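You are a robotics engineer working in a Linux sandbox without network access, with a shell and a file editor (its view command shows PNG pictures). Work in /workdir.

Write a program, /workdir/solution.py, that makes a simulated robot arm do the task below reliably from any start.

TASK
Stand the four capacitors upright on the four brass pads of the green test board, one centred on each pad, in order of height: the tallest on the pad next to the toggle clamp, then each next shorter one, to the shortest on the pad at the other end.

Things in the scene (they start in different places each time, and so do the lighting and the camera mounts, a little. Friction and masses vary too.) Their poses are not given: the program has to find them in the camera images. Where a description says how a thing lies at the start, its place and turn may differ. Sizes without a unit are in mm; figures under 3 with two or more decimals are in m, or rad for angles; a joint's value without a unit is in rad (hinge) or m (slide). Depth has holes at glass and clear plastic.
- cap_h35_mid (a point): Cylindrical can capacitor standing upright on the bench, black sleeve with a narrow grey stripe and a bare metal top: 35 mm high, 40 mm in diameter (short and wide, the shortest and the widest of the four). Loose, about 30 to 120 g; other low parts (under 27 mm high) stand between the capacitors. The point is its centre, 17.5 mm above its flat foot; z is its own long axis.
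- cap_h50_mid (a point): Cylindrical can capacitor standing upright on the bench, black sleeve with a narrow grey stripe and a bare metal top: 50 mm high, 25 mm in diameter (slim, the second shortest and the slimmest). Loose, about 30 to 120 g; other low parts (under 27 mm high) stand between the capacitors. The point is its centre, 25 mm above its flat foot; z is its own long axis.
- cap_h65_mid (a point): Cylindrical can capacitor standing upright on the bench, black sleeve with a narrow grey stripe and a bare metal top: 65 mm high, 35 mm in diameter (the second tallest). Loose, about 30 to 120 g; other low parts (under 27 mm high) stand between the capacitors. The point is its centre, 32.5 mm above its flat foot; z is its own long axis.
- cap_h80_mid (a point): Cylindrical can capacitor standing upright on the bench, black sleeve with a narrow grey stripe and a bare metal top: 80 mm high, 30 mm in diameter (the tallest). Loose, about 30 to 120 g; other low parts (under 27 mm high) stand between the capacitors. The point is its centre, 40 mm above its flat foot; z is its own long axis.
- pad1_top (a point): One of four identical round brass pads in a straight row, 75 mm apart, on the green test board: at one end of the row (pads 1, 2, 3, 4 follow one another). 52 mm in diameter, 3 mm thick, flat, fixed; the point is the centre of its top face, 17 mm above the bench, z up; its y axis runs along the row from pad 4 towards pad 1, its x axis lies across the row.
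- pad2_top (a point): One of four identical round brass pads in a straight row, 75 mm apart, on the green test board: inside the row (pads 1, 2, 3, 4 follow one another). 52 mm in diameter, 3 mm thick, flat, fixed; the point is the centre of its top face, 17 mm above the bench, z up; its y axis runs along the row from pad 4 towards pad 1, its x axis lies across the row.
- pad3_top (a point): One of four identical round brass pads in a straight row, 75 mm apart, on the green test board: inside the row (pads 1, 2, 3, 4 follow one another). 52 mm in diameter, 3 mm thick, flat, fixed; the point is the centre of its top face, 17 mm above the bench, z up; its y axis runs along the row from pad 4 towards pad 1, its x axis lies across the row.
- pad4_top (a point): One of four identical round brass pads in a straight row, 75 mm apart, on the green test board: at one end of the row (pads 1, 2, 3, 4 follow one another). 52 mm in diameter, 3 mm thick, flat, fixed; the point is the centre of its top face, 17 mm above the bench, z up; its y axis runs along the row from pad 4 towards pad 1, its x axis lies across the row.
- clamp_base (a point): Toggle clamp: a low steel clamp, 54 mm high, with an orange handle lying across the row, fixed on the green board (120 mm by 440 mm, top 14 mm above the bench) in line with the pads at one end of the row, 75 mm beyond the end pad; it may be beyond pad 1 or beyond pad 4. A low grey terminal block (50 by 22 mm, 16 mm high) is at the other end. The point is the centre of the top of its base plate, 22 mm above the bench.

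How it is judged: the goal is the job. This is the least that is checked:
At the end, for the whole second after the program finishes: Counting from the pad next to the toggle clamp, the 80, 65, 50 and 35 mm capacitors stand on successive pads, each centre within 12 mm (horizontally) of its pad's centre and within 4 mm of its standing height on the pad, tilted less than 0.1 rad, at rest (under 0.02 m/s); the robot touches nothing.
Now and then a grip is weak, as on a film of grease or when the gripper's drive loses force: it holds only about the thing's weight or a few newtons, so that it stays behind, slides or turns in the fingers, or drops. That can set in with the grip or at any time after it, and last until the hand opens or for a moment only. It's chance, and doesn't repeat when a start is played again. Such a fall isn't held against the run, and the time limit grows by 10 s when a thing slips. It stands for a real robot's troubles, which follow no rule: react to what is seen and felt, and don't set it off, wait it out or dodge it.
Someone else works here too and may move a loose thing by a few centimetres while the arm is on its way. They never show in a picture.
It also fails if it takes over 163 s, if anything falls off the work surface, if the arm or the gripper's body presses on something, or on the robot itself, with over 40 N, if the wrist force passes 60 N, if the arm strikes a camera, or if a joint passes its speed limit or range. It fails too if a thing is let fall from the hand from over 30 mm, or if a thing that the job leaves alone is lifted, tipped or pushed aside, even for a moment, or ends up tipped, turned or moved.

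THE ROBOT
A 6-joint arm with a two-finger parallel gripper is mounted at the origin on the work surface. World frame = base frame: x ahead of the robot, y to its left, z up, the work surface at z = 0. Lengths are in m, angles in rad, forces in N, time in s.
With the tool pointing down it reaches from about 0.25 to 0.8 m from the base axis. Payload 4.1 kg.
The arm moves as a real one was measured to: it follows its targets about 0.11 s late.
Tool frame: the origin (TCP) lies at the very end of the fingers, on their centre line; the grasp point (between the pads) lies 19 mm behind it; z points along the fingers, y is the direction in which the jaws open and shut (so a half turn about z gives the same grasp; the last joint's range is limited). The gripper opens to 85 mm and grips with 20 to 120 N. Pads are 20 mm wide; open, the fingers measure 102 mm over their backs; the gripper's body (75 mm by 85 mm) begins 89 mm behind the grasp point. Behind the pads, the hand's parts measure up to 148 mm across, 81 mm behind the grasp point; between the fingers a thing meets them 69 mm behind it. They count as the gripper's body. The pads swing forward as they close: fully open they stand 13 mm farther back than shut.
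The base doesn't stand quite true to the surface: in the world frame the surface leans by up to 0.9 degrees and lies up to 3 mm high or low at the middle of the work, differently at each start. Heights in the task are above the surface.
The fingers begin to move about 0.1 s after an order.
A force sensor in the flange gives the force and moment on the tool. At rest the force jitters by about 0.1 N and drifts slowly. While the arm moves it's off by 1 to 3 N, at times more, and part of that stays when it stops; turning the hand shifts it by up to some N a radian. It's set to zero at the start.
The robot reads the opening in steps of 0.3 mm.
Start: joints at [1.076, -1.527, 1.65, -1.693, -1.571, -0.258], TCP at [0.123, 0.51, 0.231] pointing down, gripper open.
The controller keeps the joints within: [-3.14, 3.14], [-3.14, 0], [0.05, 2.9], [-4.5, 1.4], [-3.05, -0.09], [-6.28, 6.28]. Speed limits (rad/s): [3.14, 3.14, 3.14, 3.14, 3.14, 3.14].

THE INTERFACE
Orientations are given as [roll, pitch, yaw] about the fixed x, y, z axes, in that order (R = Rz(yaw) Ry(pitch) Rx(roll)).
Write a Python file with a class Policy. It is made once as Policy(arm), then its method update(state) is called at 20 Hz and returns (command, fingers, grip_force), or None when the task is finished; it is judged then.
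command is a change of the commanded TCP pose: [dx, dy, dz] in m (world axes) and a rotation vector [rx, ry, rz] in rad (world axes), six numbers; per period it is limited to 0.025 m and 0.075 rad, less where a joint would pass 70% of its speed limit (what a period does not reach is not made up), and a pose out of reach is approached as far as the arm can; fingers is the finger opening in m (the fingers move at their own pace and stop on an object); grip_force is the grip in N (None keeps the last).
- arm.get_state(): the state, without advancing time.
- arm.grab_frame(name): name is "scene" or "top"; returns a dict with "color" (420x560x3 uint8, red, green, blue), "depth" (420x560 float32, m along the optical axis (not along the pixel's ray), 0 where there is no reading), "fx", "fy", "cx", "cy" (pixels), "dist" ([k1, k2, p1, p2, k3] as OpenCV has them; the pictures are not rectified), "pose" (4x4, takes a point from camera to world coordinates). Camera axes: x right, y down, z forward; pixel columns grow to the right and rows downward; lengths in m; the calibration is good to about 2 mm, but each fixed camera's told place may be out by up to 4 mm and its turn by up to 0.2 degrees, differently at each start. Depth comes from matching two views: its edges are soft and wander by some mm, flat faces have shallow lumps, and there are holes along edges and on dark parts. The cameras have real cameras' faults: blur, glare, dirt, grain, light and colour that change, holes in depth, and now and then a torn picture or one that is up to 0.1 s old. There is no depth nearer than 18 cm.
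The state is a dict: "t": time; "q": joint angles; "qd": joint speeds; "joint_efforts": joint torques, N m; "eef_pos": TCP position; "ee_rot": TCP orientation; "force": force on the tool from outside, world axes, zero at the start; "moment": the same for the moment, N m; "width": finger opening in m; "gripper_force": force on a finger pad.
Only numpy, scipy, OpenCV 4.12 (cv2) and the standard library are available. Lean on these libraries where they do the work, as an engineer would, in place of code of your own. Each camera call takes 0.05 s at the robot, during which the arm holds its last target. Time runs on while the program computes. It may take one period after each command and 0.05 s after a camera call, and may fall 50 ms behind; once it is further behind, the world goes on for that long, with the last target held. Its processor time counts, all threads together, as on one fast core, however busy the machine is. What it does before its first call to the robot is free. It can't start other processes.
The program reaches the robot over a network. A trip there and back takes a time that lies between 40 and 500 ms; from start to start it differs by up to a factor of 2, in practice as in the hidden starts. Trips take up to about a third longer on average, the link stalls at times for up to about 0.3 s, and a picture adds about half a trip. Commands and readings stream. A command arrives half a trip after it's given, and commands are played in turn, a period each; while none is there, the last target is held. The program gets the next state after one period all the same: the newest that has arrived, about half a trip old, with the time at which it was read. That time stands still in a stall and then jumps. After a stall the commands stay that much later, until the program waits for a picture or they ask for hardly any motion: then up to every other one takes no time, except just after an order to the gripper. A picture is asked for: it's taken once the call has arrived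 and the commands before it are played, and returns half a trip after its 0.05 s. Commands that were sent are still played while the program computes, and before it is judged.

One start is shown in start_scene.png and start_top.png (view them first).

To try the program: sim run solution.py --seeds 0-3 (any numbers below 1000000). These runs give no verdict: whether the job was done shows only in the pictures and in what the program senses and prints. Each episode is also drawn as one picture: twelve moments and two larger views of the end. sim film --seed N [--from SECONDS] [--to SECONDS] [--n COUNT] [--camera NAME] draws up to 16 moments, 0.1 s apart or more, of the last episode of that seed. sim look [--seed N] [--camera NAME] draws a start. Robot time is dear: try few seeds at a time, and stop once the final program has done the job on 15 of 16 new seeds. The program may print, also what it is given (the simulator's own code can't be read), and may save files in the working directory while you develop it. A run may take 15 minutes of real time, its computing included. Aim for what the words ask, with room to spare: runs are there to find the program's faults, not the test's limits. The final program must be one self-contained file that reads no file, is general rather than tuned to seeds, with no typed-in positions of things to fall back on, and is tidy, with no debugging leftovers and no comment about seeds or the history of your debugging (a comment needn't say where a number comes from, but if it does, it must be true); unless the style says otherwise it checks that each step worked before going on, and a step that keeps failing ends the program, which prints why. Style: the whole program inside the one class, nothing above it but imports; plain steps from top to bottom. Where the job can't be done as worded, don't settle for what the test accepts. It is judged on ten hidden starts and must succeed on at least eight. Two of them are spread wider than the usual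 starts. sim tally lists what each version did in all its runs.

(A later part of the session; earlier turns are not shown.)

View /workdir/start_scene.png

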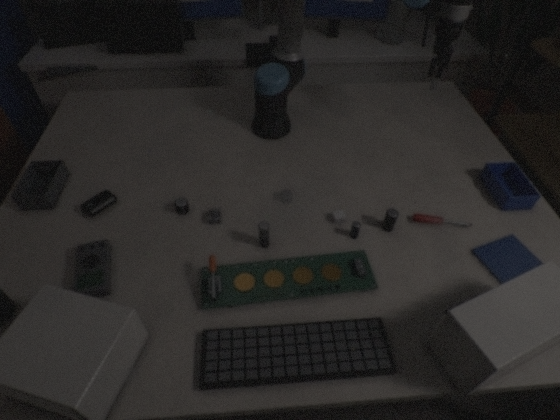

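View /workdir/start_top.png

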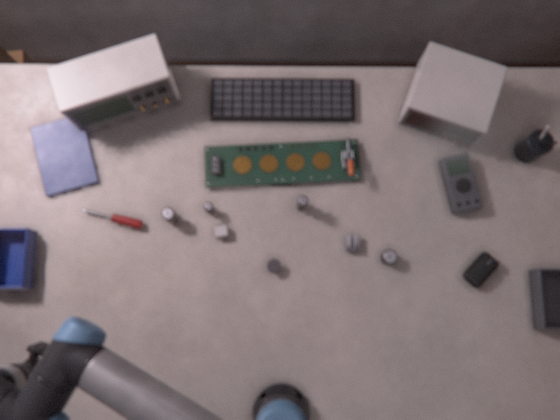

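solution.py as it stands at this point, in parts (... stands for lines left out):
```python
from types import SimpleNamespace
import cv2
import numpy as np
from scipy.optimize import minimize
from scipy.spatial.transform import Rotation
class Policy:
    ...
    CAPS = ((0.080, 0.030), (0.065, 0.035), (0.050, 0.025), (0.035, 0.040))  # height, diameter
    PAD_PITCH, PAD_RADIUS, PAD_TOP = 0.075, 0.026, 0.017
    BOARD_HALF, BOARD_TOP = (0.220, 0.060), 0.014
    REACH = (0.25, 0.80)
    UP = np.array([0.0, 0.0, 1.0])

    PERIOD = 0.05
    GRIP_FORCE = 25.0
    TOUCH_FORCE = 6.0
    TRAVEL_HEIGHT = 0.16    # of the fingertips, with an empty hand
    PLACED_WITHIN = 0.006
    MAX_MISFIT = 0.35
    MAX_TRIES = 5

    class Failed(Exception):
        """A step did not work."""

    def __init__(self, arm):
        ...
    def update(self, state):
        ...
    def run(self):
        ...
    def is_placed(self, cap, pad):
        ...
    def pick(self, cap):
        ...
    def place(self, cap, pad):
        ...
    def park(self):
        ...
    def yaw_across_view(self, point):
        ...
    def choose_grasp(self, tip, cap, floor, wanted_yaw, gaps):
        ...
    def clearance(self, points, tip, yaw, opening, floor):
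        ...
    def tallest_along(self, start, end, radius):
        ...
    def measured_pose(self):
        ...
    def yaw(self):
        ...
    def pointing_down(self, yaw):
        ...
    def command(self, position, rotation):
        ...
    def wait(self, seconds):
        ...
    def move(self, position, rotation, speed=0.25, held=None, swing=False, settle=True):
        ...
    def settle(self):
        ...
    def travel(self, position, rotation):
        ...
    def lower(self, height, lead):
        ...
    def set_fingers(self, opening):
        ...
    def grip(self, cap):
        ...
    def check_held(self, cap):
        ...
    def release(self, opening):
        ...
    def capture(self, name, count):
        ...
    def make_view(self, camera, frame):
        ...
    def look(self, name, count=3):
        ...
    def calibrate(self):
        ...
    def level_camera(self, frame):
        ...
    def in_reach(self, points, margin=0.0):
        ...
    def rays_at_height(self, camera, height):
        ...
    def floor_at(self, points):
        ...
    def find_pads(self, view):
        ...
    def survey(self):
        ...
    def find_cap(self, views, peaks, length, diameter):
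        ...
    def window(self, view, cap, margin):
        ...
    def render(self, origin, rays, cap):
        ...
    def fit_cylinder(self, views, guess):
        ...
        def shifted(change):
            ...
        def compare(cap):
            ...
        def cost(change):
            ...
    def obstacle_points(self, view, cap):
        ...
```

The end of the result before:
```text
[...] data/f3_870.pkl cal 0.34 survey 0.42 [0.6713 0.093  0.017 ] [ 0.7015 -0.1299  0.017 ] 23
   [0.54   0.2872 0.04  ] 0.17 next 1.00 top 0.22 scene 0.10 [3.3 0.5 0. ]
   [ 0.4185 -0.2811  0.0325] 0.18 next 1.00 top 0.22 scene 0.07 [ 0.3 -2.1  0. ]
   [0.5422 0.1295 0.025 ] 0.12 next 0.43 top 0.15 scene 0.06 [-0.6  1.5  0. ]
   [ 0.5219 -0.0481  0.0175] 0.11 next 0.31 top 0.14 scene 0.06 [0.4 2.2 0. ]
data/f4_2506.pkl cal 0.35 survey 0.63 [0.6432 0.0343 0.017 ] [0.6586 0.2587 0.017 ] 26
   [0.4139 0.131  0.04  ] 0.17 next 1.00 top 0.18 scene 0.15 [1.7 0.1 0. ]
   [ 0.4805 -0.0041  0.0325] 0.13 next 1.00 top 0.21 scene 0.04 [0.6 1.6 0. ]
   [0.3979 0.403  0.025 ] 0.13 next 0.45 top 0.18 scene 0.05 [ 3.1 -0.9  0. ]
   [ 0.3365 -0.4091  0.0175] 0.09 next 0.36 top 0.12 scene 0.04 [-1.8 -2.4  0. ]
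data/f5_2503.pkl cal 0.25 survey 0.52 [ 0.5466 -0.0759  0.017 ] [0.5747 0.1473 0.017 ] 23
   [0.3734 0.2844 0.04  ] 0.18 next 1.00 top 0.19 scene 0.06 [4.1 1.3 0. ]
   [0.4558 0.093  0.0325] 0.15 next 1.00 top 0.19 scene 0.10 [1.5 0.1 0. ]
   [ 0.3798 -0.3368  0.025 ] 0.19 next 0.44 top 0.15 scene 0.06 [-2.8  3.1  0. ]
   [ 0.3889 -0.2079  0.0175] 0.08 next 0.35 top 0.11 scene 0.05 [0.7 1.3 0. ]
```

```bash
cd /workdir; sed -i 's/MAX_MISFIT = 0.35/MAX_MISFIT = 0.27/' solution.py; mkdir -p logs
cat > devtail.py <<'E'


import pickle, os, time
np.set_printoptions(precision=4, suppress=True, linewidth=170)
Base = Policy
class Policy(Base):
    def __init__(s, arm):
        super().__init__(arm); s.trace=[]; s.shots=[]; s.tag='%d_%d'%(time.time()%100000,os.getpid()); print('tag',s.tag)
    def update(s, st):
        out=super().update(st)
        if hasattr(s,'position'):
            s.trace.append(np.r_[st['t'],s.measured_pose()[0],s.position,st['force'],st['width'],st['gripper_force'],s.opening,st['q']])
        if out is None:
            pickle.dump(dict(trace=np.array(s.trace),shots=s.shots,cams={k:(c.origin,c.rays.astype('f4')) for k,c in s.cameras.items()}),open('/workdir/logs/%s.pkl'%s.tag,'wb'))
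        return out
    def say(s,*a): print('%.1f'%s.state['t'],*a)
    def capture(s,name,count):
        f=super().capture(name,count); s.shots.append((s.state['t'],name,f['color'].astype('u1'),f['depth'],getattr(s,'position',None))); return f
    def survey(s):
        caps=super().survey()
        s.say('survey',' | '.join('None' if c is None else ('%s%s m%.2f'%('' if c.upright else 'LYING',((c.centre-p)[:2]*1000).round(1),c.misfit)) for c,p in zip(caps,s.pads)))
        return caps
    def fit_cylinder(s,v,g,*a,**k):
        c=super().fit_cylinder(v,g,*a,**k)
        if len(v)==1: s.say('  refit',((c.centre-g.centre)*1000).round(1),'m%.2f'%c.misfit)
        return c
    def lower(s,h,*a,**k):
        r=yield from super().lower(h,*a,**k)
        if r: s.say('  touch at %.1f above goal'%((s.measured_pose()[0][2]-h)*1000))
        return r
    def grip(s,c):
        yield from super().grip(c); s.say('  grip %.1f F %.1f yaw %.2f'%(s.state['width']*1000,s.state['gripper_force'],s.yaw()))
E
cat > go.sh <<'E'
cat solution.py devtail.py $2 > dev.py; sim run dev.py --seeds $1
E
sh go.sh 0-2
```

```text
seed 0: ran (88.6 s, 1.52 s of it while the program computed)
  peaks (forces smoothed over 0.04 s; joint_speed as a share of its limit): {'wrist_N': 22.03, 'joint_speed': 0.63}
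  printed:
    tag 17095_3420
    0.0 survey [-155.6  280.9] m0.13 | [-165.4  236.7] m0.17 | [-181.6  -40.9] m0.12 | [-169.4  171. ] m0.11
    5.5   refit [-2.2  1.   0. ] m0.07
    8.7   grip 28.3 F 26.3 yaw 2.66
    16.4   touch at 6.9 above goal
    20.8 survey [-1.6  2. ] m0.20 | [-165.4  236.9] m0.17 | [-181.1  -40.4] m0.13 | [-169.4  171. ] m0.14
    25.1   refit [ 0.1 -0.5  0. ] m0.12
    28.9   grip 33.4 F 25.6 yaw 2.82
    39.0   touch at 6.8 above goal
    43.6 survey [-2.7  1.9] m0.20 | [-0.7  2.3] m0.16 | [-180.9  -41.3] m0.13 | [-169.6  171.1] m0.11
    49.0   refit [-0.   1.2  0. ] m0.05
    53.4   grip 23.4 F 26.1 yaw 0.86
    58.6   touch at 6.2 above goal
    63.6 survey [-2.1  2.2] m0.21 | [0.5 2.3] m0.17 | [-0.1 -1.7] m0.18 | [-168.9  170.8] m0.14
    68.6   refit [1.  2.5 0. ] m0.08
    72.5   grip 38.0 F 24.9 yaw -0.73
    80.4   touch at 6.8 above goal
    85.7 survey [-1.6  2. ] m0.19 | [-0.3  2.4] m0.17 | [-0.  -1.6] m0.14 | [-0.   1.6] m0.11
    Done: all four capacitors stand on their pads.
seed 1: ran (92.5 s, 1.33 s of it while the program computed)
  peaks (forces smoothed over 0.04 s; joint_speed as a share of its limit): {'wrist_N': 18.21, 'joint_speed': 0.6}
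  printed:
    tag 17094_3424
    0.0 survey [-130.9  194.3] m0.18 | [-263.9 -300.6] m0.16 | [-149.4  184.8] m0.15 | [-179.9   81.3] m0.09
    5.0   refit [-1.5 -0.2  0. ] m0.08
    7.9   grip 28.5 F 26.6 yaw 2.64
    14.7   touch at 6.7 above goal
    18.8 survey [1.4 3.7] m0.17 | [-263.7 -300.6] m0.15 | [-149.3  185. ] m0.11 | [-180.1   81.2] m0.10
    24.3   refit [-0.2  0.7  0. ] m0.06
    27.2   grip 33.7 F 25.3 yaw 0.26
    33.4   touch at 5.2 above goal
    37.9 survey [1.6 3.4] m0.16 | [-0.1  3.6] m0.17 | [-149.2  185.1] m0.16 | [-179.3   81.2] m0.10
    42.0   refit [ 1.5 -0.9  0. ] m0.07
    45.2   grip 23.6 F 26.5 yaw 2.84
    53.7   touch at 6.6 above goal
    58.5 survey [1.4 3.7] m0.17 | [-0.7  4. ] m0.16 | [1.2 4.8] m0.16 | [-179.8   82.4] m0.10
    63.4   refit [ 0.2 -0.7  0. ] m0.04
    66.3   grip 39.8 F 3.6 yaw -0.04
    The 35 mm capacitor, try 1: it slipped out of the fingers.
    70.3 survey [1.1 3.5] m0.18 | [-0.2  3.6] m0.17 | [-0.1  4.6] m0.16 | [-178.7   88.1] m0.08
    75.1   refit [-0.5 -0.   0. ] m0.03
    77.8   grip 38.3 F 25.7 yaw -0.05
    84.9   touch at 6.5 above goal
    90.0 survey [1.6 3.9] m0.21 | [-1.   2.8] m0.18 | [1.  4.2] m0.15 | [-0.5  3.6] m0.12
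    Done: all four capacitors stand on their pads.
seed 2: ran (102.48 s, 1.84 s of it while the program computed)
  peaks (forces smoothed over 0.04 s; joint_speed as a share of its limit): {'wrist_N': 24.03, 'joint_speed': 0.58}; upsets: ['cap_h80 was moved 19 mm at 4.7 s']
  printed:
    tag 17095_3425
    0.0 survey [-163.   132.4] m0.15 | [-150.3  -64.9] m0.17 | [-209.1 -347.8] m0.10 | [-192.6   38.9] m0.11
    5.8   refit [17.4 -9.5  0. ] m0.09
    The 80 mm capacitor, try 1: it was moved.
    8.9 survey [-145.5  122.5] m0.11 | [-149.5  -64.7] m0.16 | [-209.3 -348.3] m0.11 | [-192.7   37.5] m0.10
    13.1   refit [-2.2  0.2  0. ] m0.10
    16.4   grip 28.5 F 26.5 yaw 2.66
    23.6   touch at 6.0 above goal
    27.6 survey [2.5 2.5] m0.18 | [-149.9  -64.9] m0.16 | [-208.9 -347.8] m0.10 | [-192.6   37.5] m0.08
    32.4   refit [0. 0. 0.] m0.08
    35.6   grip 33.7 F 25.5 yaw -0.15
    41.1   touch at 5.6 above goal
    45.3 survey [2.6 2.4] m0.18 | [1.  1.5] m0.15 | [-209.3 -348.1] m0.11 | [-192.9   38. ] m0.11
    51.2   refit [-0.8 -0.7  0. ] m0.04
    54.6   grip 24.9 F 1.6 yaw 0.30
    The 50 mm capacitor, try 1: it slipped out of the fingers.
    59.7 survey [2.9 2.2] m0.22 | [-0.2  2.1] m0.17 | [-210.3 -346.5] m0.10 | [-192.8   37.7] m0.09
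    65.6   refit [-0.3 -0.1  0. ] m0.04
    69.4   grip 24.7 F 6.9 yaw 0.30
    no touch
    81.4 survey [2.5 2.4] m0.21 | [1.2 1. ] m0.16 | [0.9 2.4] m0.19 | [-191.8   38.7] m0.12
    86.1   refit [-3.7 -1.3  0. ] m0.05
    89.0   grip 38.3 F 24.8 yaw -0.08
    95.1   touch at 5.8 above goal
    99.6 survey [3.  1.9] m0.20 | [1.3 1.6] m0.15 | [1.4 2.5] m0.20 | [-1.3  1.8] m0.13
    Done: all four capacitors stand on their pads.
seed 0 drawn, picture: /workdir/pics/film_9_0.png
seed 1 drawn, picture: /workdir/pics/film_9_1.png
seed 2 drawn, picture: /workdir/pics/film_9_2.png
3 run
```

View /workdir/pics/film_9_2.png

```bash
cd /workdir; cat > tr.py <<'E'
import pickle,sys,numpy as np
np.set_printoptions(precision=1,suppress=True,linewidth=170)
T=pickle.load(open('logs/%s.pkl'%sys.argv[1],'rb'))['trace']
for r in T[(T[:,0]>=float(sys.argv[2]))&(T[:,0]<=float(sys.argv[3]))][::int(sys.argv[4])]:
    print('%.2f'%r[0],r[1:4]*1000,'cmd-',(r[4:7]-r[1:4])*1000,'F',r[7:10],'w %.1f g %.1f o %.0f'%(r[10]*1000,r[11],r[12]*1000))
E
python3 tr.py 17095_3425 53.5 57 2; echo; python3 tr.py 17095_3425 68.5 78 3; echo;  python3 tr.py 17095_3425 22.8 24.8 1; echo; python3 tr.py 17094_3424 65.4 68 2; python3 -c "import matplotlib"
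```

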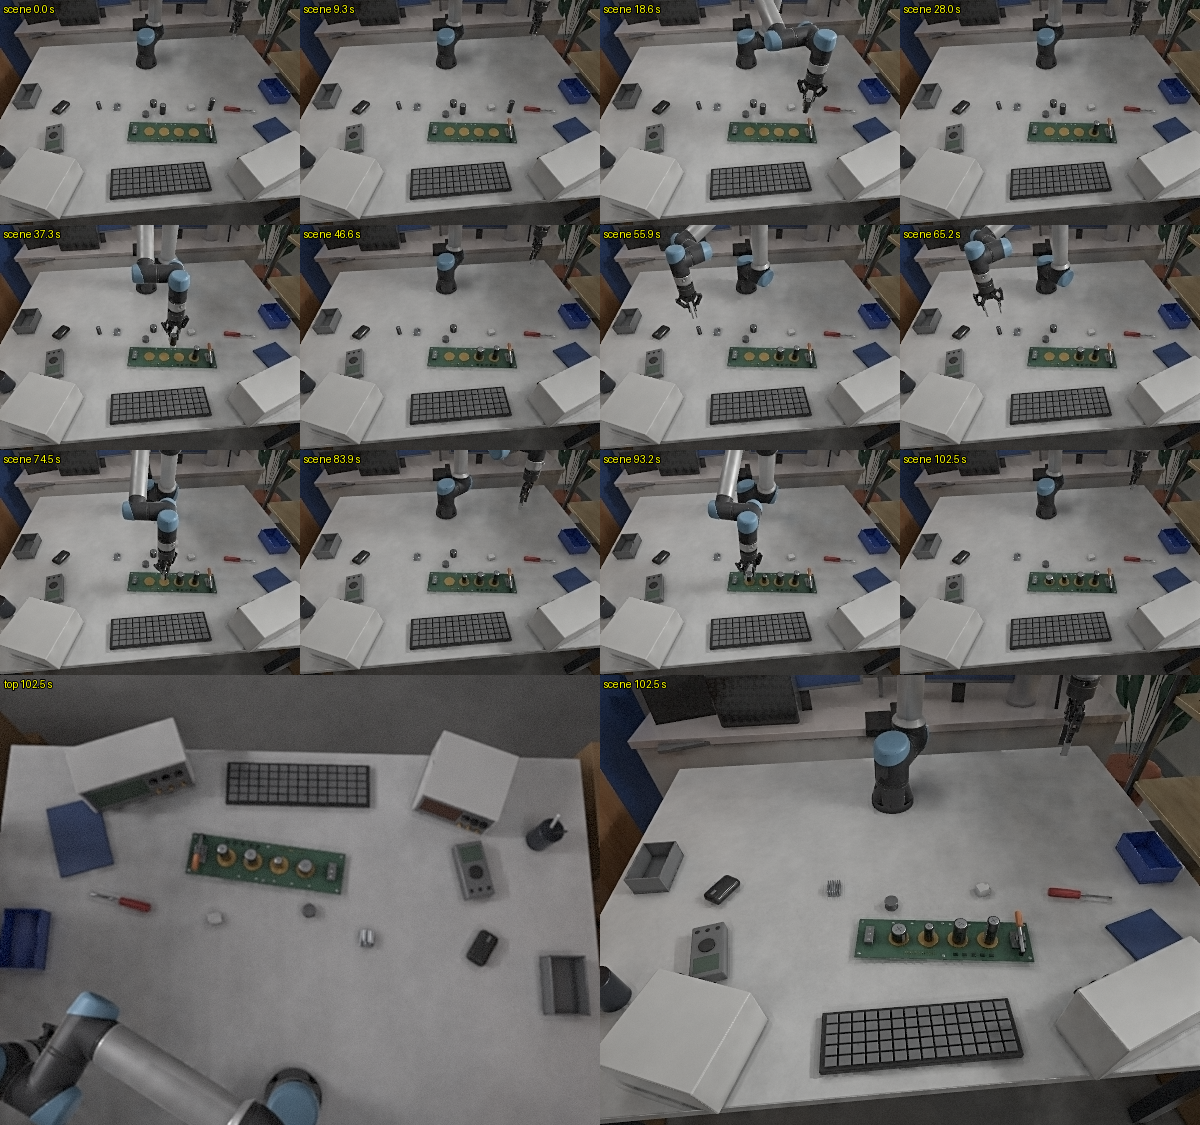

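```text
53.53 [ 417.7 -295.7   13.5] cmd- [ 0.  -0.  -1.5] F [-1.1 -1.  -1.4] w 65.0 g 0.0 o 65
53.63 [ 417.7 -295.7   12.2] cmd- [ 0.1 -0.1 -0.2] F [-1.9 -0.4  0.1] w 65.0 g 0.0 o 0
53.74 [ 417.7 -295.7   12. ] cmd- [ 0. -0. -0.] F [-1.7 -0.5  0.6] w 65.0 g 0.0 o 0
53.84 [ 417.8 -295.7   12. ] cmd- [ 0. -0. -0.] F [-1.6 -0.3  0.4] w 63.5 g 0.0 o 0
53.94 [ 417.8 -295.7   12. ] cmd- [ 0. -0.  0.] F [-2.  -0.8  0.3] w 49.1 g 0.0 o 0
54.04 [ 417.8 -295.7   12. ] cmd- [ 0. -0.  0.] F [-1.5 -0.5  0.6] w 34.2 g 0.0 o 0
54.15 [ 417.9 -295.9   12.2] cmd- [-0.1  0.1 -0.2] F [-2.1 -0.8  2.4] w 23.6 g 26.3 o 0
54.25 [ 417.9 -295.9   12.2] cmd- [-0.1  0.1 -0.2] F [-1.8 -0.9  2.8] w 23.6 g 26.3 o 0
54.35 [ 417.9 -295.9   12.2] cmd- [-0.1  0.1 -0.2] F [-1.7 -1.5  0.5] w 23.9 g 22.0 o 0
54.44 [ 417.8 -295.7   12. ] cmd- [ 0.  0. -0.] F [-1.4 -1.4  0.6] w 24.9 g 1.6 o 0
54.55 [ 417.8 -295.7   12. ] cmd- [-0. -0. -0.] F [-1.6 -1.2  0.7] w 24.9 g 1.6 o 0
54.64 [ 417.8 -295.7   12. ] cmd- [-0.   0.   0.8] F [-1.5 -1.3  0.5] w 24.9 g 1.6 o 0
54.75 [ 417.8 -295.7   12. ] cmd- [-0.   0.   6.9] F [-1.7 -1.2  0.5] w 24.9 g 1.8 o 0
54.84 [ 417.7 -295.7   12.1] cmd- [ 0.  -0.  17.9] F [-1.6 -1.5  0.2] w 24.9 g 1.8 o 0
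54.94 [ 417.6 -295.6   14. ] cmd- [ 0.1 -0.1 29.8] F [-1.4 -1.4 -0.7] w 24.9 g 1.8 o 0
55.05 [ 417.6 -295.6   21.6] cmd- [ 0.1 -0.1 36. ] F [-1.1 -1.  -1.6] w 24.9 g 1.8 o 0
55.14 [ 417.7 -295.7   32. ] cmd- [ 0.1 -0.1 36.7] F [-1.5 -1.9 -0. ] w 24.7 g 1.8 o 0
55.24 [ 417.8 -295.8   45.5] cmd- [-0.   0.  29.4] F [-1.5 -1.5 -0.7] w 24.7 g 1.8 o 0
55.33 [ 417.9 -295.8   57.6] cmd- [-0.1  0.1 19.7] F [-1.7 -0.9  0.3] w 12.3 g 0.0 o 12
55.43 [ 417.9 -295.9   68.2] cmd- [-0.1  0.2 22. ] F [-1.4 -1.  -0.4] w 0.0 g 0.0 o 12
55.55 [ 417.9 -295.9   74.7] cmd- [-0.1  0.1 37.1] F [-1.  -1.5 -0.6] w 0.0 g 0.0 o 12
55.64 [ 417.6 -295.6   79.8] cmd- [ 0.1 -0.1 55.5] F [-1.5 -1.2 -2.4] w 8.5 g 0.0 o 12
55.74 [ 417.6 -295.6   93.8] cmd- [ 0.1 -0.2 59.5] F [-1.8 -0.7 -1.9] w 12.3 g 0.0 o 12
55.81 [ 417.7 -295.7  107.4] cmd- [ 0.  -0.  52.6] F [-1.6 -0.8 -0.1] w 12.3 g 0.0 o 12
55.86 [ 417.8 -295.8  118.7] cmd- [ 1.1  1.7 41.4] F [-1.8 -1.8  0.4] w 12.3 g 0.0 o 12
56.04 [ 418.1 -296.1  152.8] cmd- [4.2 6.7 7.7] F [-1.8 -1.4  0.4] w 12.3 g 0.0 o 12
56.14 [ 417.9 -295.9  157.8] cmd- [ 9.9 14.5  3.4] F [-1.1 -1.  -0.3] w 12.3 g 0.0 o 12
56.23 [ 418.  -295.5  159.5] cmd- [17.3 25.3  2.6] F [-1.  -0.6 -0.3] w 12.3 g 0.0 o 12
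56.33 [ 419.4 -293.5  160.1] cmd- [24.9 37.9  3.1] F [-1.1 -2.  -0.7] w 12.3 g 0.0 o 12
56.42 [ 422.5 -289.2  160.5] cmd- [32.1 51.5  4.1] F [-2.3 -0.9 -0.9] w 12.3 g 0.0 o 12
56.54 [ 429.  -279.7  161.3] cmd- [36.5 63.5  5. ] F [-1.5 -2.2  0. ] w 12.3 g 0.0 o 12
56.64 [ 436.6 -268.1  162.2] cmd- [40.2 76.7  5.9] F [-1.6 -0.9 -0.9] w 12.3 g 0.0 o 12
56.73 [ 445.  -254.6  163.3] cmd- [42.7 91.4  6.8] F [-1.9 -1.7  0.7] w 12.3 g 0.0 o 12
56.84 [ 456.1 -234.8  164.8] cmd- [ 41.6 103.2   7.5] F [-0.2 -1.7 -0.7] w 12.3 g 0.0 o 12
56.93 [ 466.2 -215.   166.3] cmd- [ 40.  117.9   8.4] F [-1.1 -0.9 -0.8] w 12.3 g 0.0 o 12

68.50 [ 416.8 -294.1   12. ] cmd- [ 0. -0.  0.] F [-0.5 -1.1  0.1] w 65.0 g 0.0 o 0
68.62 [ 416.8 -294.1   12. ] cmd- [-0. -0.  0.] F [-0.6 -1.1 -0.1] w 50.4 g 0.0 o 0
68.80 [ 416.8 -294.2   12. ] cmd- [-0.  0. -0.] F [-2.3  0.3 10.9] w 24.2 g 12.3 o 0
68.94 [ 416.9 -294.3   12.2] cmd- [-0.1  0.1 -0.2] F [-0.3 -1.4  2.4] w 23.6 g 26.3 o 0
69.10 [ 416.8 -294.2   12. ] cmd- [-0.  0. -0.] F [-0.7 -1.5  0.3] w 24.7 g 6.9 o 0
69.20 [ 416.8 -294.2   12. ] cmd- [-0.  0. -0.] F [-0.4 -1.1  0.5] w 24.7 g 6.9 o 0
69.39 [ 416.8 -294.2   12. ] cmd- [-0.   0.   0.9] F [-0.7 -1.5  0.5] w 24.7 g 6.9 o 0
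69.55 [ 416.8 -294.2   12. ] cmd- [-0.   0.  13.3] F [-0.5 -1.1  0.3] w 24.7 g 6.9 o 0
69.67 [ 416.7 -294.    13.3] cmd- [ 0.1 -0.1 33.4] F [-1.2 -1.1 -0.9] w 24.7 g 6.7 o 0
69.85 [ 416.7 -294.1   28.1] cmd- [ 0.1 -0.1 37.9] F [-0.9 -0.3 -2. ] w 24.7 g 6.7 o 0
69.99 [ 416.8 -294.2   47.1] cmd- [-0.   0.  26.8] F [-1.4 -1.1 -0.8] w 24.7 g 6.7 o 0
70.14 [ 416.9 -294.3   65.6] cmd- [-0.1  0.2  8.3] F [-2.1 -0.9  0.3] w 24.7 g 6.7 o 0
70.30 [ 416.9 -294.3   73.3] cmd- [0.1 0.5 0.6] F [-1.3 -0.9 -0.5] w 24.7 g 6.7 o 0
70.45 [ 416.8 -294.2   73.8] cmd- [3.2 5.2 0. ] F [-1.3 -0.4 -0.7] w 24.7 g 6.7 o 0
70.58 [ 417.1 -293.6   73.8] cmd- [ 9.3 15.3  0. ] F [-1.1 -1.   0. ] w 24.7 g 6.7 o 0
70.75 [ 420.6 -287.8   73.8] cmd- [15.5 25.5  0. ] F [-1.4 -1.8 -0.1] w 24.7 g 6.7 o 0
70.90 [ 427.3 -276.8   73.8] cmd- [21.4 35.3  0. ] F [-2.5 -1.7 -0.3] w 24.7 g 6.7 o 0
71.05 [ 437.3 -260.5   73.8] cmd- [26.6 43.9  0. ] F [-2.5 -1.5 -0.8] w 24.7 g 6.7 o 0
71.20 [ 450.1 -239.4   73.8] cmd- [30.8 51.   0. ] F [-1.6 -1.  -0.1] w 24.7 g 6.7 o 0
71.35 [ 465.4 -214.3   73.8] cmd- [34.  56.4  0. ] F [-1.3 -2.  -0.7] w 24.7 g 6.7 o 0
71.50 [ 482.6 -186.1   73.8] cmd- [36.1 59.8  0. ] F [-2.1 -0.8 -0.6] w 24.7 g 6.7 o 0
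71.62 [ 498.  -160.8   73.8] cmd- [40.1 66.5  0. ] F [-1.8 -1.2 -0. ] w 24.7 g 6.7 o 0
71.78 [ 518.2 -127.4   73.9] cmd- [38.7 64.2 -0. ] F [-1.8 -0.6 -0.6] w 24.7 g 6.7 o 0
71.92 [535.4 -99.1  73.9] cmd- [39.1 64.9 -0. ] F [-1.1 -0.7 -1.2] w 24.7 g 6.7 o 0
72.11 [559.3 -59.6  73.9] cmd- [31.  51.5 -0. ] F [-0.6 -2.  -0.5] w 24.7 g 6.7 o 0
72.25 [575.8 -32.5  73.9] cmd- [28.1 46.6 -0. ] F [-0.8 -1.6 -0.1] w 24.7 g 6.7 o 0
72.40 [591.3  -6.7  73.9] cmd- [23.2 38.5  0. ] F [-1.9 -1.2 -0.3] w 24.7 g 6.7 o 0
72.55 [604.6  15.2  73.8] cmd- [17.5 29.   0. ] F [-1.7 -0.3 -0.6] w 24.7 g 6.7 o 0
72.68 [614.   30.8  73.8] cmd- [12.3 20.3  0. ] F [-0.9 -0.2 -0.2] w 24.7 g 6.7 o 0
72.85 [622.3  44.5  73.9] cmd- [ 4.8  7.9 -0. ] F [-1.4 -1.5 -0.3] w 24.7 g 6.7 o 0
73.00 [626.1  50.9  73.8] cmd- [1.  1.5 0.1] F [-0.2 -1.2  0.1] w 24.7 g 6.7 o 0
73.79 [627.   52.4  73.8] cmd- [ 0.  -0.  -4.8] F [-1.  -0.9 -0.5] w 24.7 g 6.7 o 0
73.93 [627.1  52.4  72.3] cmd- [-0. -0. -8.] F [-0.9 -1.5  0.2] w 24.7 g 6.7 o 0
74.09 [627.   52.4  67.6] cmd- [ 0.  -0.  -6.9] F [-1.  -1.4  0.7] w 24.7 g 6.7 o 0
74.23 [627.   52.4  64.2] cmd- [ 0. -0. -8.] F [-0.5 -0.8  0.1] w 24.7 g 6.7 o 0
74.36 [627.1  52.4  60.8] cmd- [-0. -0. -8.] F [-0.7 -0.2  0.3] w 24.7 g 6.7 o 0
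74.53 [627.   52.4  55.7] cmd- [ 0.  -0.  -7.7] F [-1.4 -0.6 -0.1] w 24.7 g 6.7 o 0
74.69 [627.1  52.4  51.7] cmd- [-0.  -0.  -7.9] F [-1.1 -0.8  0.6] w 24.7 g 6.7 o 0
74.83 [627.   52.4  47.6] cmd- [ 0. -0. -8.] F [-0.4 -0.7 -0.7] w 24.7 g 6.7 o 0
74.99 [627.   52.4  43. ] cmd- [ 0. -0. -4.] F [-1.1 -1.   0.4] w 24.7 g 6.7 o 0
75.14 [627.   52.4  39.5] cmd- [ 0.1 -0.  -1.1] F [-0.6 -0.8 -0.1] w 24.7 g 6.7 o 0
75.28 [627.   52.4  39. ] cmd- [ 0.  -0.  -2.4] F [-0.7 -1.   0.4] w 24.7 g 6.7 o 0
75.44 [627.1  52.4  38. ] cmd- [ 0.  -0.  -2.9] F [-1.  -1.2  0.1] w 24.7 g 6.7 o 0
75.58 [627.   52.4  36.4] cmd- [ 0. -0. -3.] F [-2.  -0.5  0.3] w 24.7 g 6.7 o 0
75.72 [627.1  52.4  34.9] cmd- [ 0. -0. -3.] F [-1.2 -1.   0. ] w 24.7 g 6.7 o 0
75.88 [627.   52.4  33.3] cmd- [ 0. -0. -3.] F [-0.7 -1.3  0.6] w 24.7 g 6.7 o 0
76.03 [627.   52.4  31.8] cmd- [ 0. -0. -3.] F [-1.2 -1.7  0.8] w 24.7 g 6.7 o 0
76.19 [627.   52.4  30. ] cmd- [ 0. -0. -3.] F [-0.8 -0.5  0.4] w 24.7 g 6.7 o 0
76.32 [627.   52.4  28.8] cmd- [ 0. -0. -3.] F [-0.9 -0.8  0.2] w 24.7 g 6.7 o 0
76.47 [627.1  52.4  27.1] cmd- [-0.  -0.  -2.1] F [-0.9 -0.5  1. ] w 24.7 g 6.9 o 0
76.60 [627.1  52.4  26.1] cmd- [-0.  -0.  -2.9] F [-1.  -1.1  0.7] w 24.7 g 6.7 o 0
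76.78 [627.1  52.4  24.7] cmd- [-0.  -0.  -1.7] F [-1.1 -0.8  0.4] w 24.7 g 6.7 o 0
76.94 [627.1  52.4  23.3] cmd- [-0.  -0.  -0.3] F [-0.9 -0.7  0.9] w 24.7 g 6.7 o 45
77.08 [627.1  52.4  23.1] cmd- [-0.  -0.  -0.1] F [-1.1 -0.6  1. ] w 24.7 g 6.7 o 45
77.22 [627.1  52.4  23. ] cmd- [-0. -0. -0.] F [-0.6 -0.9  0.2] w 33.2 g 0.0 o 45
77.38 [627.1  52.4  23. ] cmd- [0. 0. 0.] F [-0.9 -0.9  0.4] w 45.0 g 0.0 o 45
77.53 [627.1  52.4  23. ] cmd- [ 0. -0.  0.] F [-0.8 -0.9  0.3] w 45.0 g 0.0 o 45
77.68 [627.1  52.4  23. ] cmd- [ 0.  -0.   9.2] F [-0.8 -0.8  0.4] w 45.0 g 0.0 o 45
77.83 [626.9  52.4  23.7] cmd- [ 0.1 -0.  33.5] F [-0.4 -0.5 -0.4] w 45.0 g 0.0 o 45
77.97 [626.8  52.4  33.7] cmd- [ 0.3  0.  57.8] F [-0.5 -0.6 -2.2] w 45.0 g 0.0 o 45

22.83 [645.4 201.3  66.4] cmd- [ 0.1  0.  -2.9] F [-1.   1.7 -0.6] w 28.5 g 26.3 o 0
22.88 [645.4 201.3  65.9] cmd- [ 0.1  0.  -3. ] F [-0.3  1.8 -0.6] w 28.5 g 26.3 o 0
22.92 [645.4 201.3  65.5] cmd- [ 0.1  0.  -3. ] F [-0.2  1.8 -0. ] w 28.5 g 26.3 o 0
22.98 [645.4 201.3  64.9] cmd- [ 0.1  0.  -3. ] F [-0.4  1.8 -0.3] w 28.5 g 26.3 o 0
23.01 [645.4 201.3  64.6] cmd- [ 0.1  0.  -3. ] F [-0.6  1.9 -0.2] w 28.5 g 26.3 o 0
23.09 [645.4 201.3  63.7] cmd- [ 0.1  0.  -2.7] F [-0.5  1.7  0. ] w 28.5 g 26.3 o 0
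23.14 [645.4 201.2  63.1] cmd- [ 0.1  0.  -2.7] F [-0.7  1.2  0.4] w 28.5 g 26.3 o 0
23.18 [645.4 201.3  62.8] cmd- [ 0.1  0.  -3. ] F [-0.6  1.6 -0.2] w 28.5 g 26.3 o 0
23.23 [645.4 201.3  62.3] cmd- [ 0.1  0.  -3. ] F [-0.5  1.6 -0.1] w 28.5 g 26.3 o 0
23.26 [645.4 201.2  62. ] cmd- [ 0.1  0.  -3. ] F [-0.9  1.8 -0.2] w 28.5 g 26.3 o 0
23.33 [645.4 201.3  61.3] cmd- [ 0.1  0.  -2.9] F [-0.5  1.9  0.1] w 28.5 g 26.3 o 0
23.38 [645.4 201.3  60.7] cmd- [ 0.1  0.  -2.9] F [-0.6  2.  -0.2] w 28.5 g 26.3 o 0
23.43 [645.4 201.3  60.3] cmd- [ 0.1  0.  -3. ] F [-0.8  1.3 -0.1] w 28.5 g 26.3 o 0
23.48 [645.4 201.3  59.6] cmd- [ 0.1  0.  -3. ] F [-0.7  0.9 -0.1] w 28.5 g 26.3 o 0
23.53 [645.4 201.2  59.2] cmd- [ 0.1  0.  -3. ] F [-0.7  1.2  5.2] w 28.5 g 26.8 o 0
23.58 [645.6 201.3  59.1] cmd- [-0.2  0.   0. ] F [-2.1  0.8  8.9] w 28.5 g 27.1 o 0
23.63 [645.9 201.3  59. ] cmd- [-0.4 -0.   0.1] F [-2.9  1.1 13.3] w 28.5 g 27.5 o 50
23.67 [646.  201.3  58.9] cmd- [-0.6 -0.   0.2] F [-3.4  1.  16.2] w 28.5 g 27.8 o 50
23.74 [646.4 201.3  58.8] cmd- [-1.  -0.1  0.3] F [-4.3  0.8 23. ] w 28.5 g 28.4 o 50
23.77 [646.5 201.3  58.8] cmd- [-1.  -0.1  0.3] F [-4.3  0.7 21.8] w 28.5 g 28.3 o 50
23.82 [646.2 201.3  59.1] cmd- [-0.7 -0.1 -0.1] F [-0.1  1.4  5.9] w 28.5 g 26.8 o 50
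23.89 [645.7 201.3  59.2] cmd- [-0.3 -0.  -0.1] F [-0.2  1.5  1.1] w 31.1 g 0.0 o 50
23.94 [645.5 201.3  59.1] cmd- [-0.1 -0.   0. ] F [-0.4  1.4  1.1] w 38.3 g 0.0 o 50
23.98 [645.5 201.3  59.1] cmd- [-0. -0. -0.] F [-0.5  1.7  1.1] w 44.5 g 0.0 o 50
24.02 [645.5 201.3  59.1] cmd- [-0. -0. -0.] F [-0.6  2.   1. ] w 49.3 g 0.0 o 50
24.07 [645.5 201.3  59.1] cmd- [-0.  0. -0.] F [-0.1  1.8  1.1] w 49.9 g 0.0 o 50
24.13 [645.5 201.3  59.1] cmd- [-0.  0. -0.] F [-0.2  1.9  1.2] w 50.1 g 0.0 o 50
24.19 [645.4 201.3  59.1] cmd- [-0. -0.  0.] F [-0.   1.8  1.1] w 50.1 g 0.0 o 50
24.24 [645.4 201.3  59.1] cmd- [-0. -0. -0.] F [-0.1  2.   1.1] w 50.1 g 0.0 o 50
24.24 [645.4 201.3  59.1] cmd- [-0. -0. -0.] F [-0.1  2.   1.1] w 50.1 g 0.0 o 50
24.32 [645.4 201.3  59.1] cmd- [-0.  0. -0.] F [-0.2  1.8  1. ] w 50.1 g 0.0 o 50
24.39 [645.4 201.3  59.1] cmd- [-0.  -0.   1.5] F [-0.1  1.8  0.9] w 50.1 g 0.0 o 50
24.43 [645.4 201.3  59.1] cmd- [-0.   0.   5.8] F [-0.3  1.9  1.3] w 50.1 g 0.0 o 50
24.48 [645.4 201.3  59.1] cmd- [-0.   0.  12.7] F [-0.3  2.   1.2] w 50.1 g 0.0 o 50
24.53 [645.4 201.3  59.1] cmd- [-0.  -0.  21.8] F [-0.2  1.9  1.2] w 50.1 g 0.0 o 50
24.58 [645.4 201.3  59.2] cmd- [ 0.1  0.  32.5] F [-0.1  1.6  0.7] w 50.1 g 0.0 o 50
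24.63 [645.3 201.2  60.1] cmd- [ 0.2  0.  43.4] F [-0.4  1.5 -0.3] w 50.1 g 0.0 o 50
24.66 [645.2 201.2  61.1] cmd- [ 0.2  0.  54.5] F [-0.1  0.9 -0.7] w 50.1 g 0.0 o 50
24.73 [645.2 201.2  66.7] cmd- [ 0.3  0.1 60.7] F [-0.6  1.2 -1.8] w 50.1 g 0.0 o 50
24.78 [645.2 201.2  75. ] cmd- [ 0.3  0.1 63.2] F [-0.3  1.4 -1.3] w 50.1 g 0.0 o 50

65.42 [521.7 -47.6  10. ] cmd- [ 0. -0.  0.] F [-4.8  0.7  0.4] w 79.9 g 0.0 o 0
65.51 [521.7 -47.6  10. ] cmd- [ 0. -0. -0.] F [-4.7  0.7  0.6] w 72.7 g 0.0 o 0
65.62 [521.7 -47.6  10. ] cmd- [ 0. -0.  0.] F [-5.3  0.7  0.6] w 56.5 g 0.0 o 0
65.72 [521.7 -47.7  10. ] cmd- [-0.  0. -0.] F [-5.1  0.9  0.6] w 41.6 g 0.0 o 0
65.82 [522.  -47.7  10.3] cmd- [-0.3  0.1 -0.3] F [-5.4  0.8  4.9] w 38.3 g 25.8 o 0
65.92 [522.  -47.7  10.3] cmd- [-0.3  0.1 -0.3] F [-5.5  1.   4.8] w 38.3 g 25.8 o 0
66.02 [521.9 -47.7  10.2] cmd- [-0.2  0.1 -0.2] F [-5.2  0.2  0.1] w 39.6 g 7.7 o 0
66.12 [521.8 -47.7  10.1] cmd- [-0.   0.  -0.1] F [-5.   0.3  0.9] w 39.6 g 3.9 o 0
66.22 [521.8 -47.7  10. ] cmd- [-0.  0. -0.] F [-4.8  0.5  0.9] w 39.8 g 3.6 o 0
66.32 [521.8 -47.7  10. ] cmd- [-0.   0.   2.4] F [-4.8  0.2  0.9] w 39.8 g 3.6 o 0
66.42 [521.7 -47.6  10.1] cmd- [-0.   0.   9.4] F [-5.1  0.2  0.6] w 39.8 g 3.6 o 0
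66.52 [521.6 -47.6  11.3] cmd- [ 0.1 -0.  18.9] F [-5.   0.4 -0.1] w 39.8 g 3.5 o 0
66.62 [521.6 -47.6  16.3] cmd- [ 0.2 -0.1 27.4] F [-5.7  1.1 -0.5] w 39.6 g 3.1 o 0
66.70 [521.6 -47.6  23.5] cmd- [ 0.1 -0.1 34.8] F [-5.7  0.6 -1.3] w 39.6 g 2.4 o 0
66.82 [521.7 -47.6  37.5] cmd- [ 0.  -0.  35.1] F [-6.1  0.5 -0. ] w 35.0 g 0.0 o 0
66.91 [521.8 -47.6  50.3] cmd- [-0.   0.  28.1] F [-5.8 -0.4 -0.3] w 12.8 g 0.0 o 23
67.02 [521.9 -47.7  65.7] cmd- [-0.2  0.1 28.8] F [-5.4  0.7  1.4] w 0.0 g 0.0 o 23
67.10 [521.9 -47.7  73.5] cmd- [-0.2  0.  42.9] F [-5.2  0.3 -0.1] w 4.6 g 0.0 o 23
67.21 [521.6 -47.6  85.9] cmd- [ 0.1 -0.  52.2] F [-5.3  1.  -0.9] w 20.8 g 0.0 o 23
67.32 [521.7 -47.6 106.3] cmd- [-0.   0.  47.8] F [-5.5  0.1 -0.6] w 22.9 g 0.0 o 23
67.42 [522.  -47.7 128. ] cmd- [-0.2  0.1 32. ] F [-5.4 -0.   0.6] w 22.9 g 0.0 o 23
67.52 [522.1 -47.8 146.5] cmd- [-0.1  2.7 13.8] F [-4.3  0.6  0.9] w 22.9 g 0.0 o 23
67.62 [522.1 -47.7 157. ] cmd- [ 0.5 10.5  4. ] F [-5.6  0.6  0.4] w 22.9 g 0.0 o 23
67.71 [522.  -46.4 159.7] cmd- [ 1.4 22.2  2.4] F [-4.5 -0.1  0. ] w 22.9 g 0.0 o 23
67.82 [522.4 -40.6 160.6] cmd- [ 1.5 34.2  3.1] F [-5.  -0.4  0.1] w 22.9 g 0.0 o 23
67.92 [523.1 -30.  161.5] cmd- [ 0.7 46.2  4.2] F [-4.5 -1.1  1. ] w 22.9 g 0.0 o 23
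Traceback (most recent call last):
  File "<string>", line 1, in <module>
    import matplotlib
ModuleNotFoundError: No module named 'matplotlib'
```

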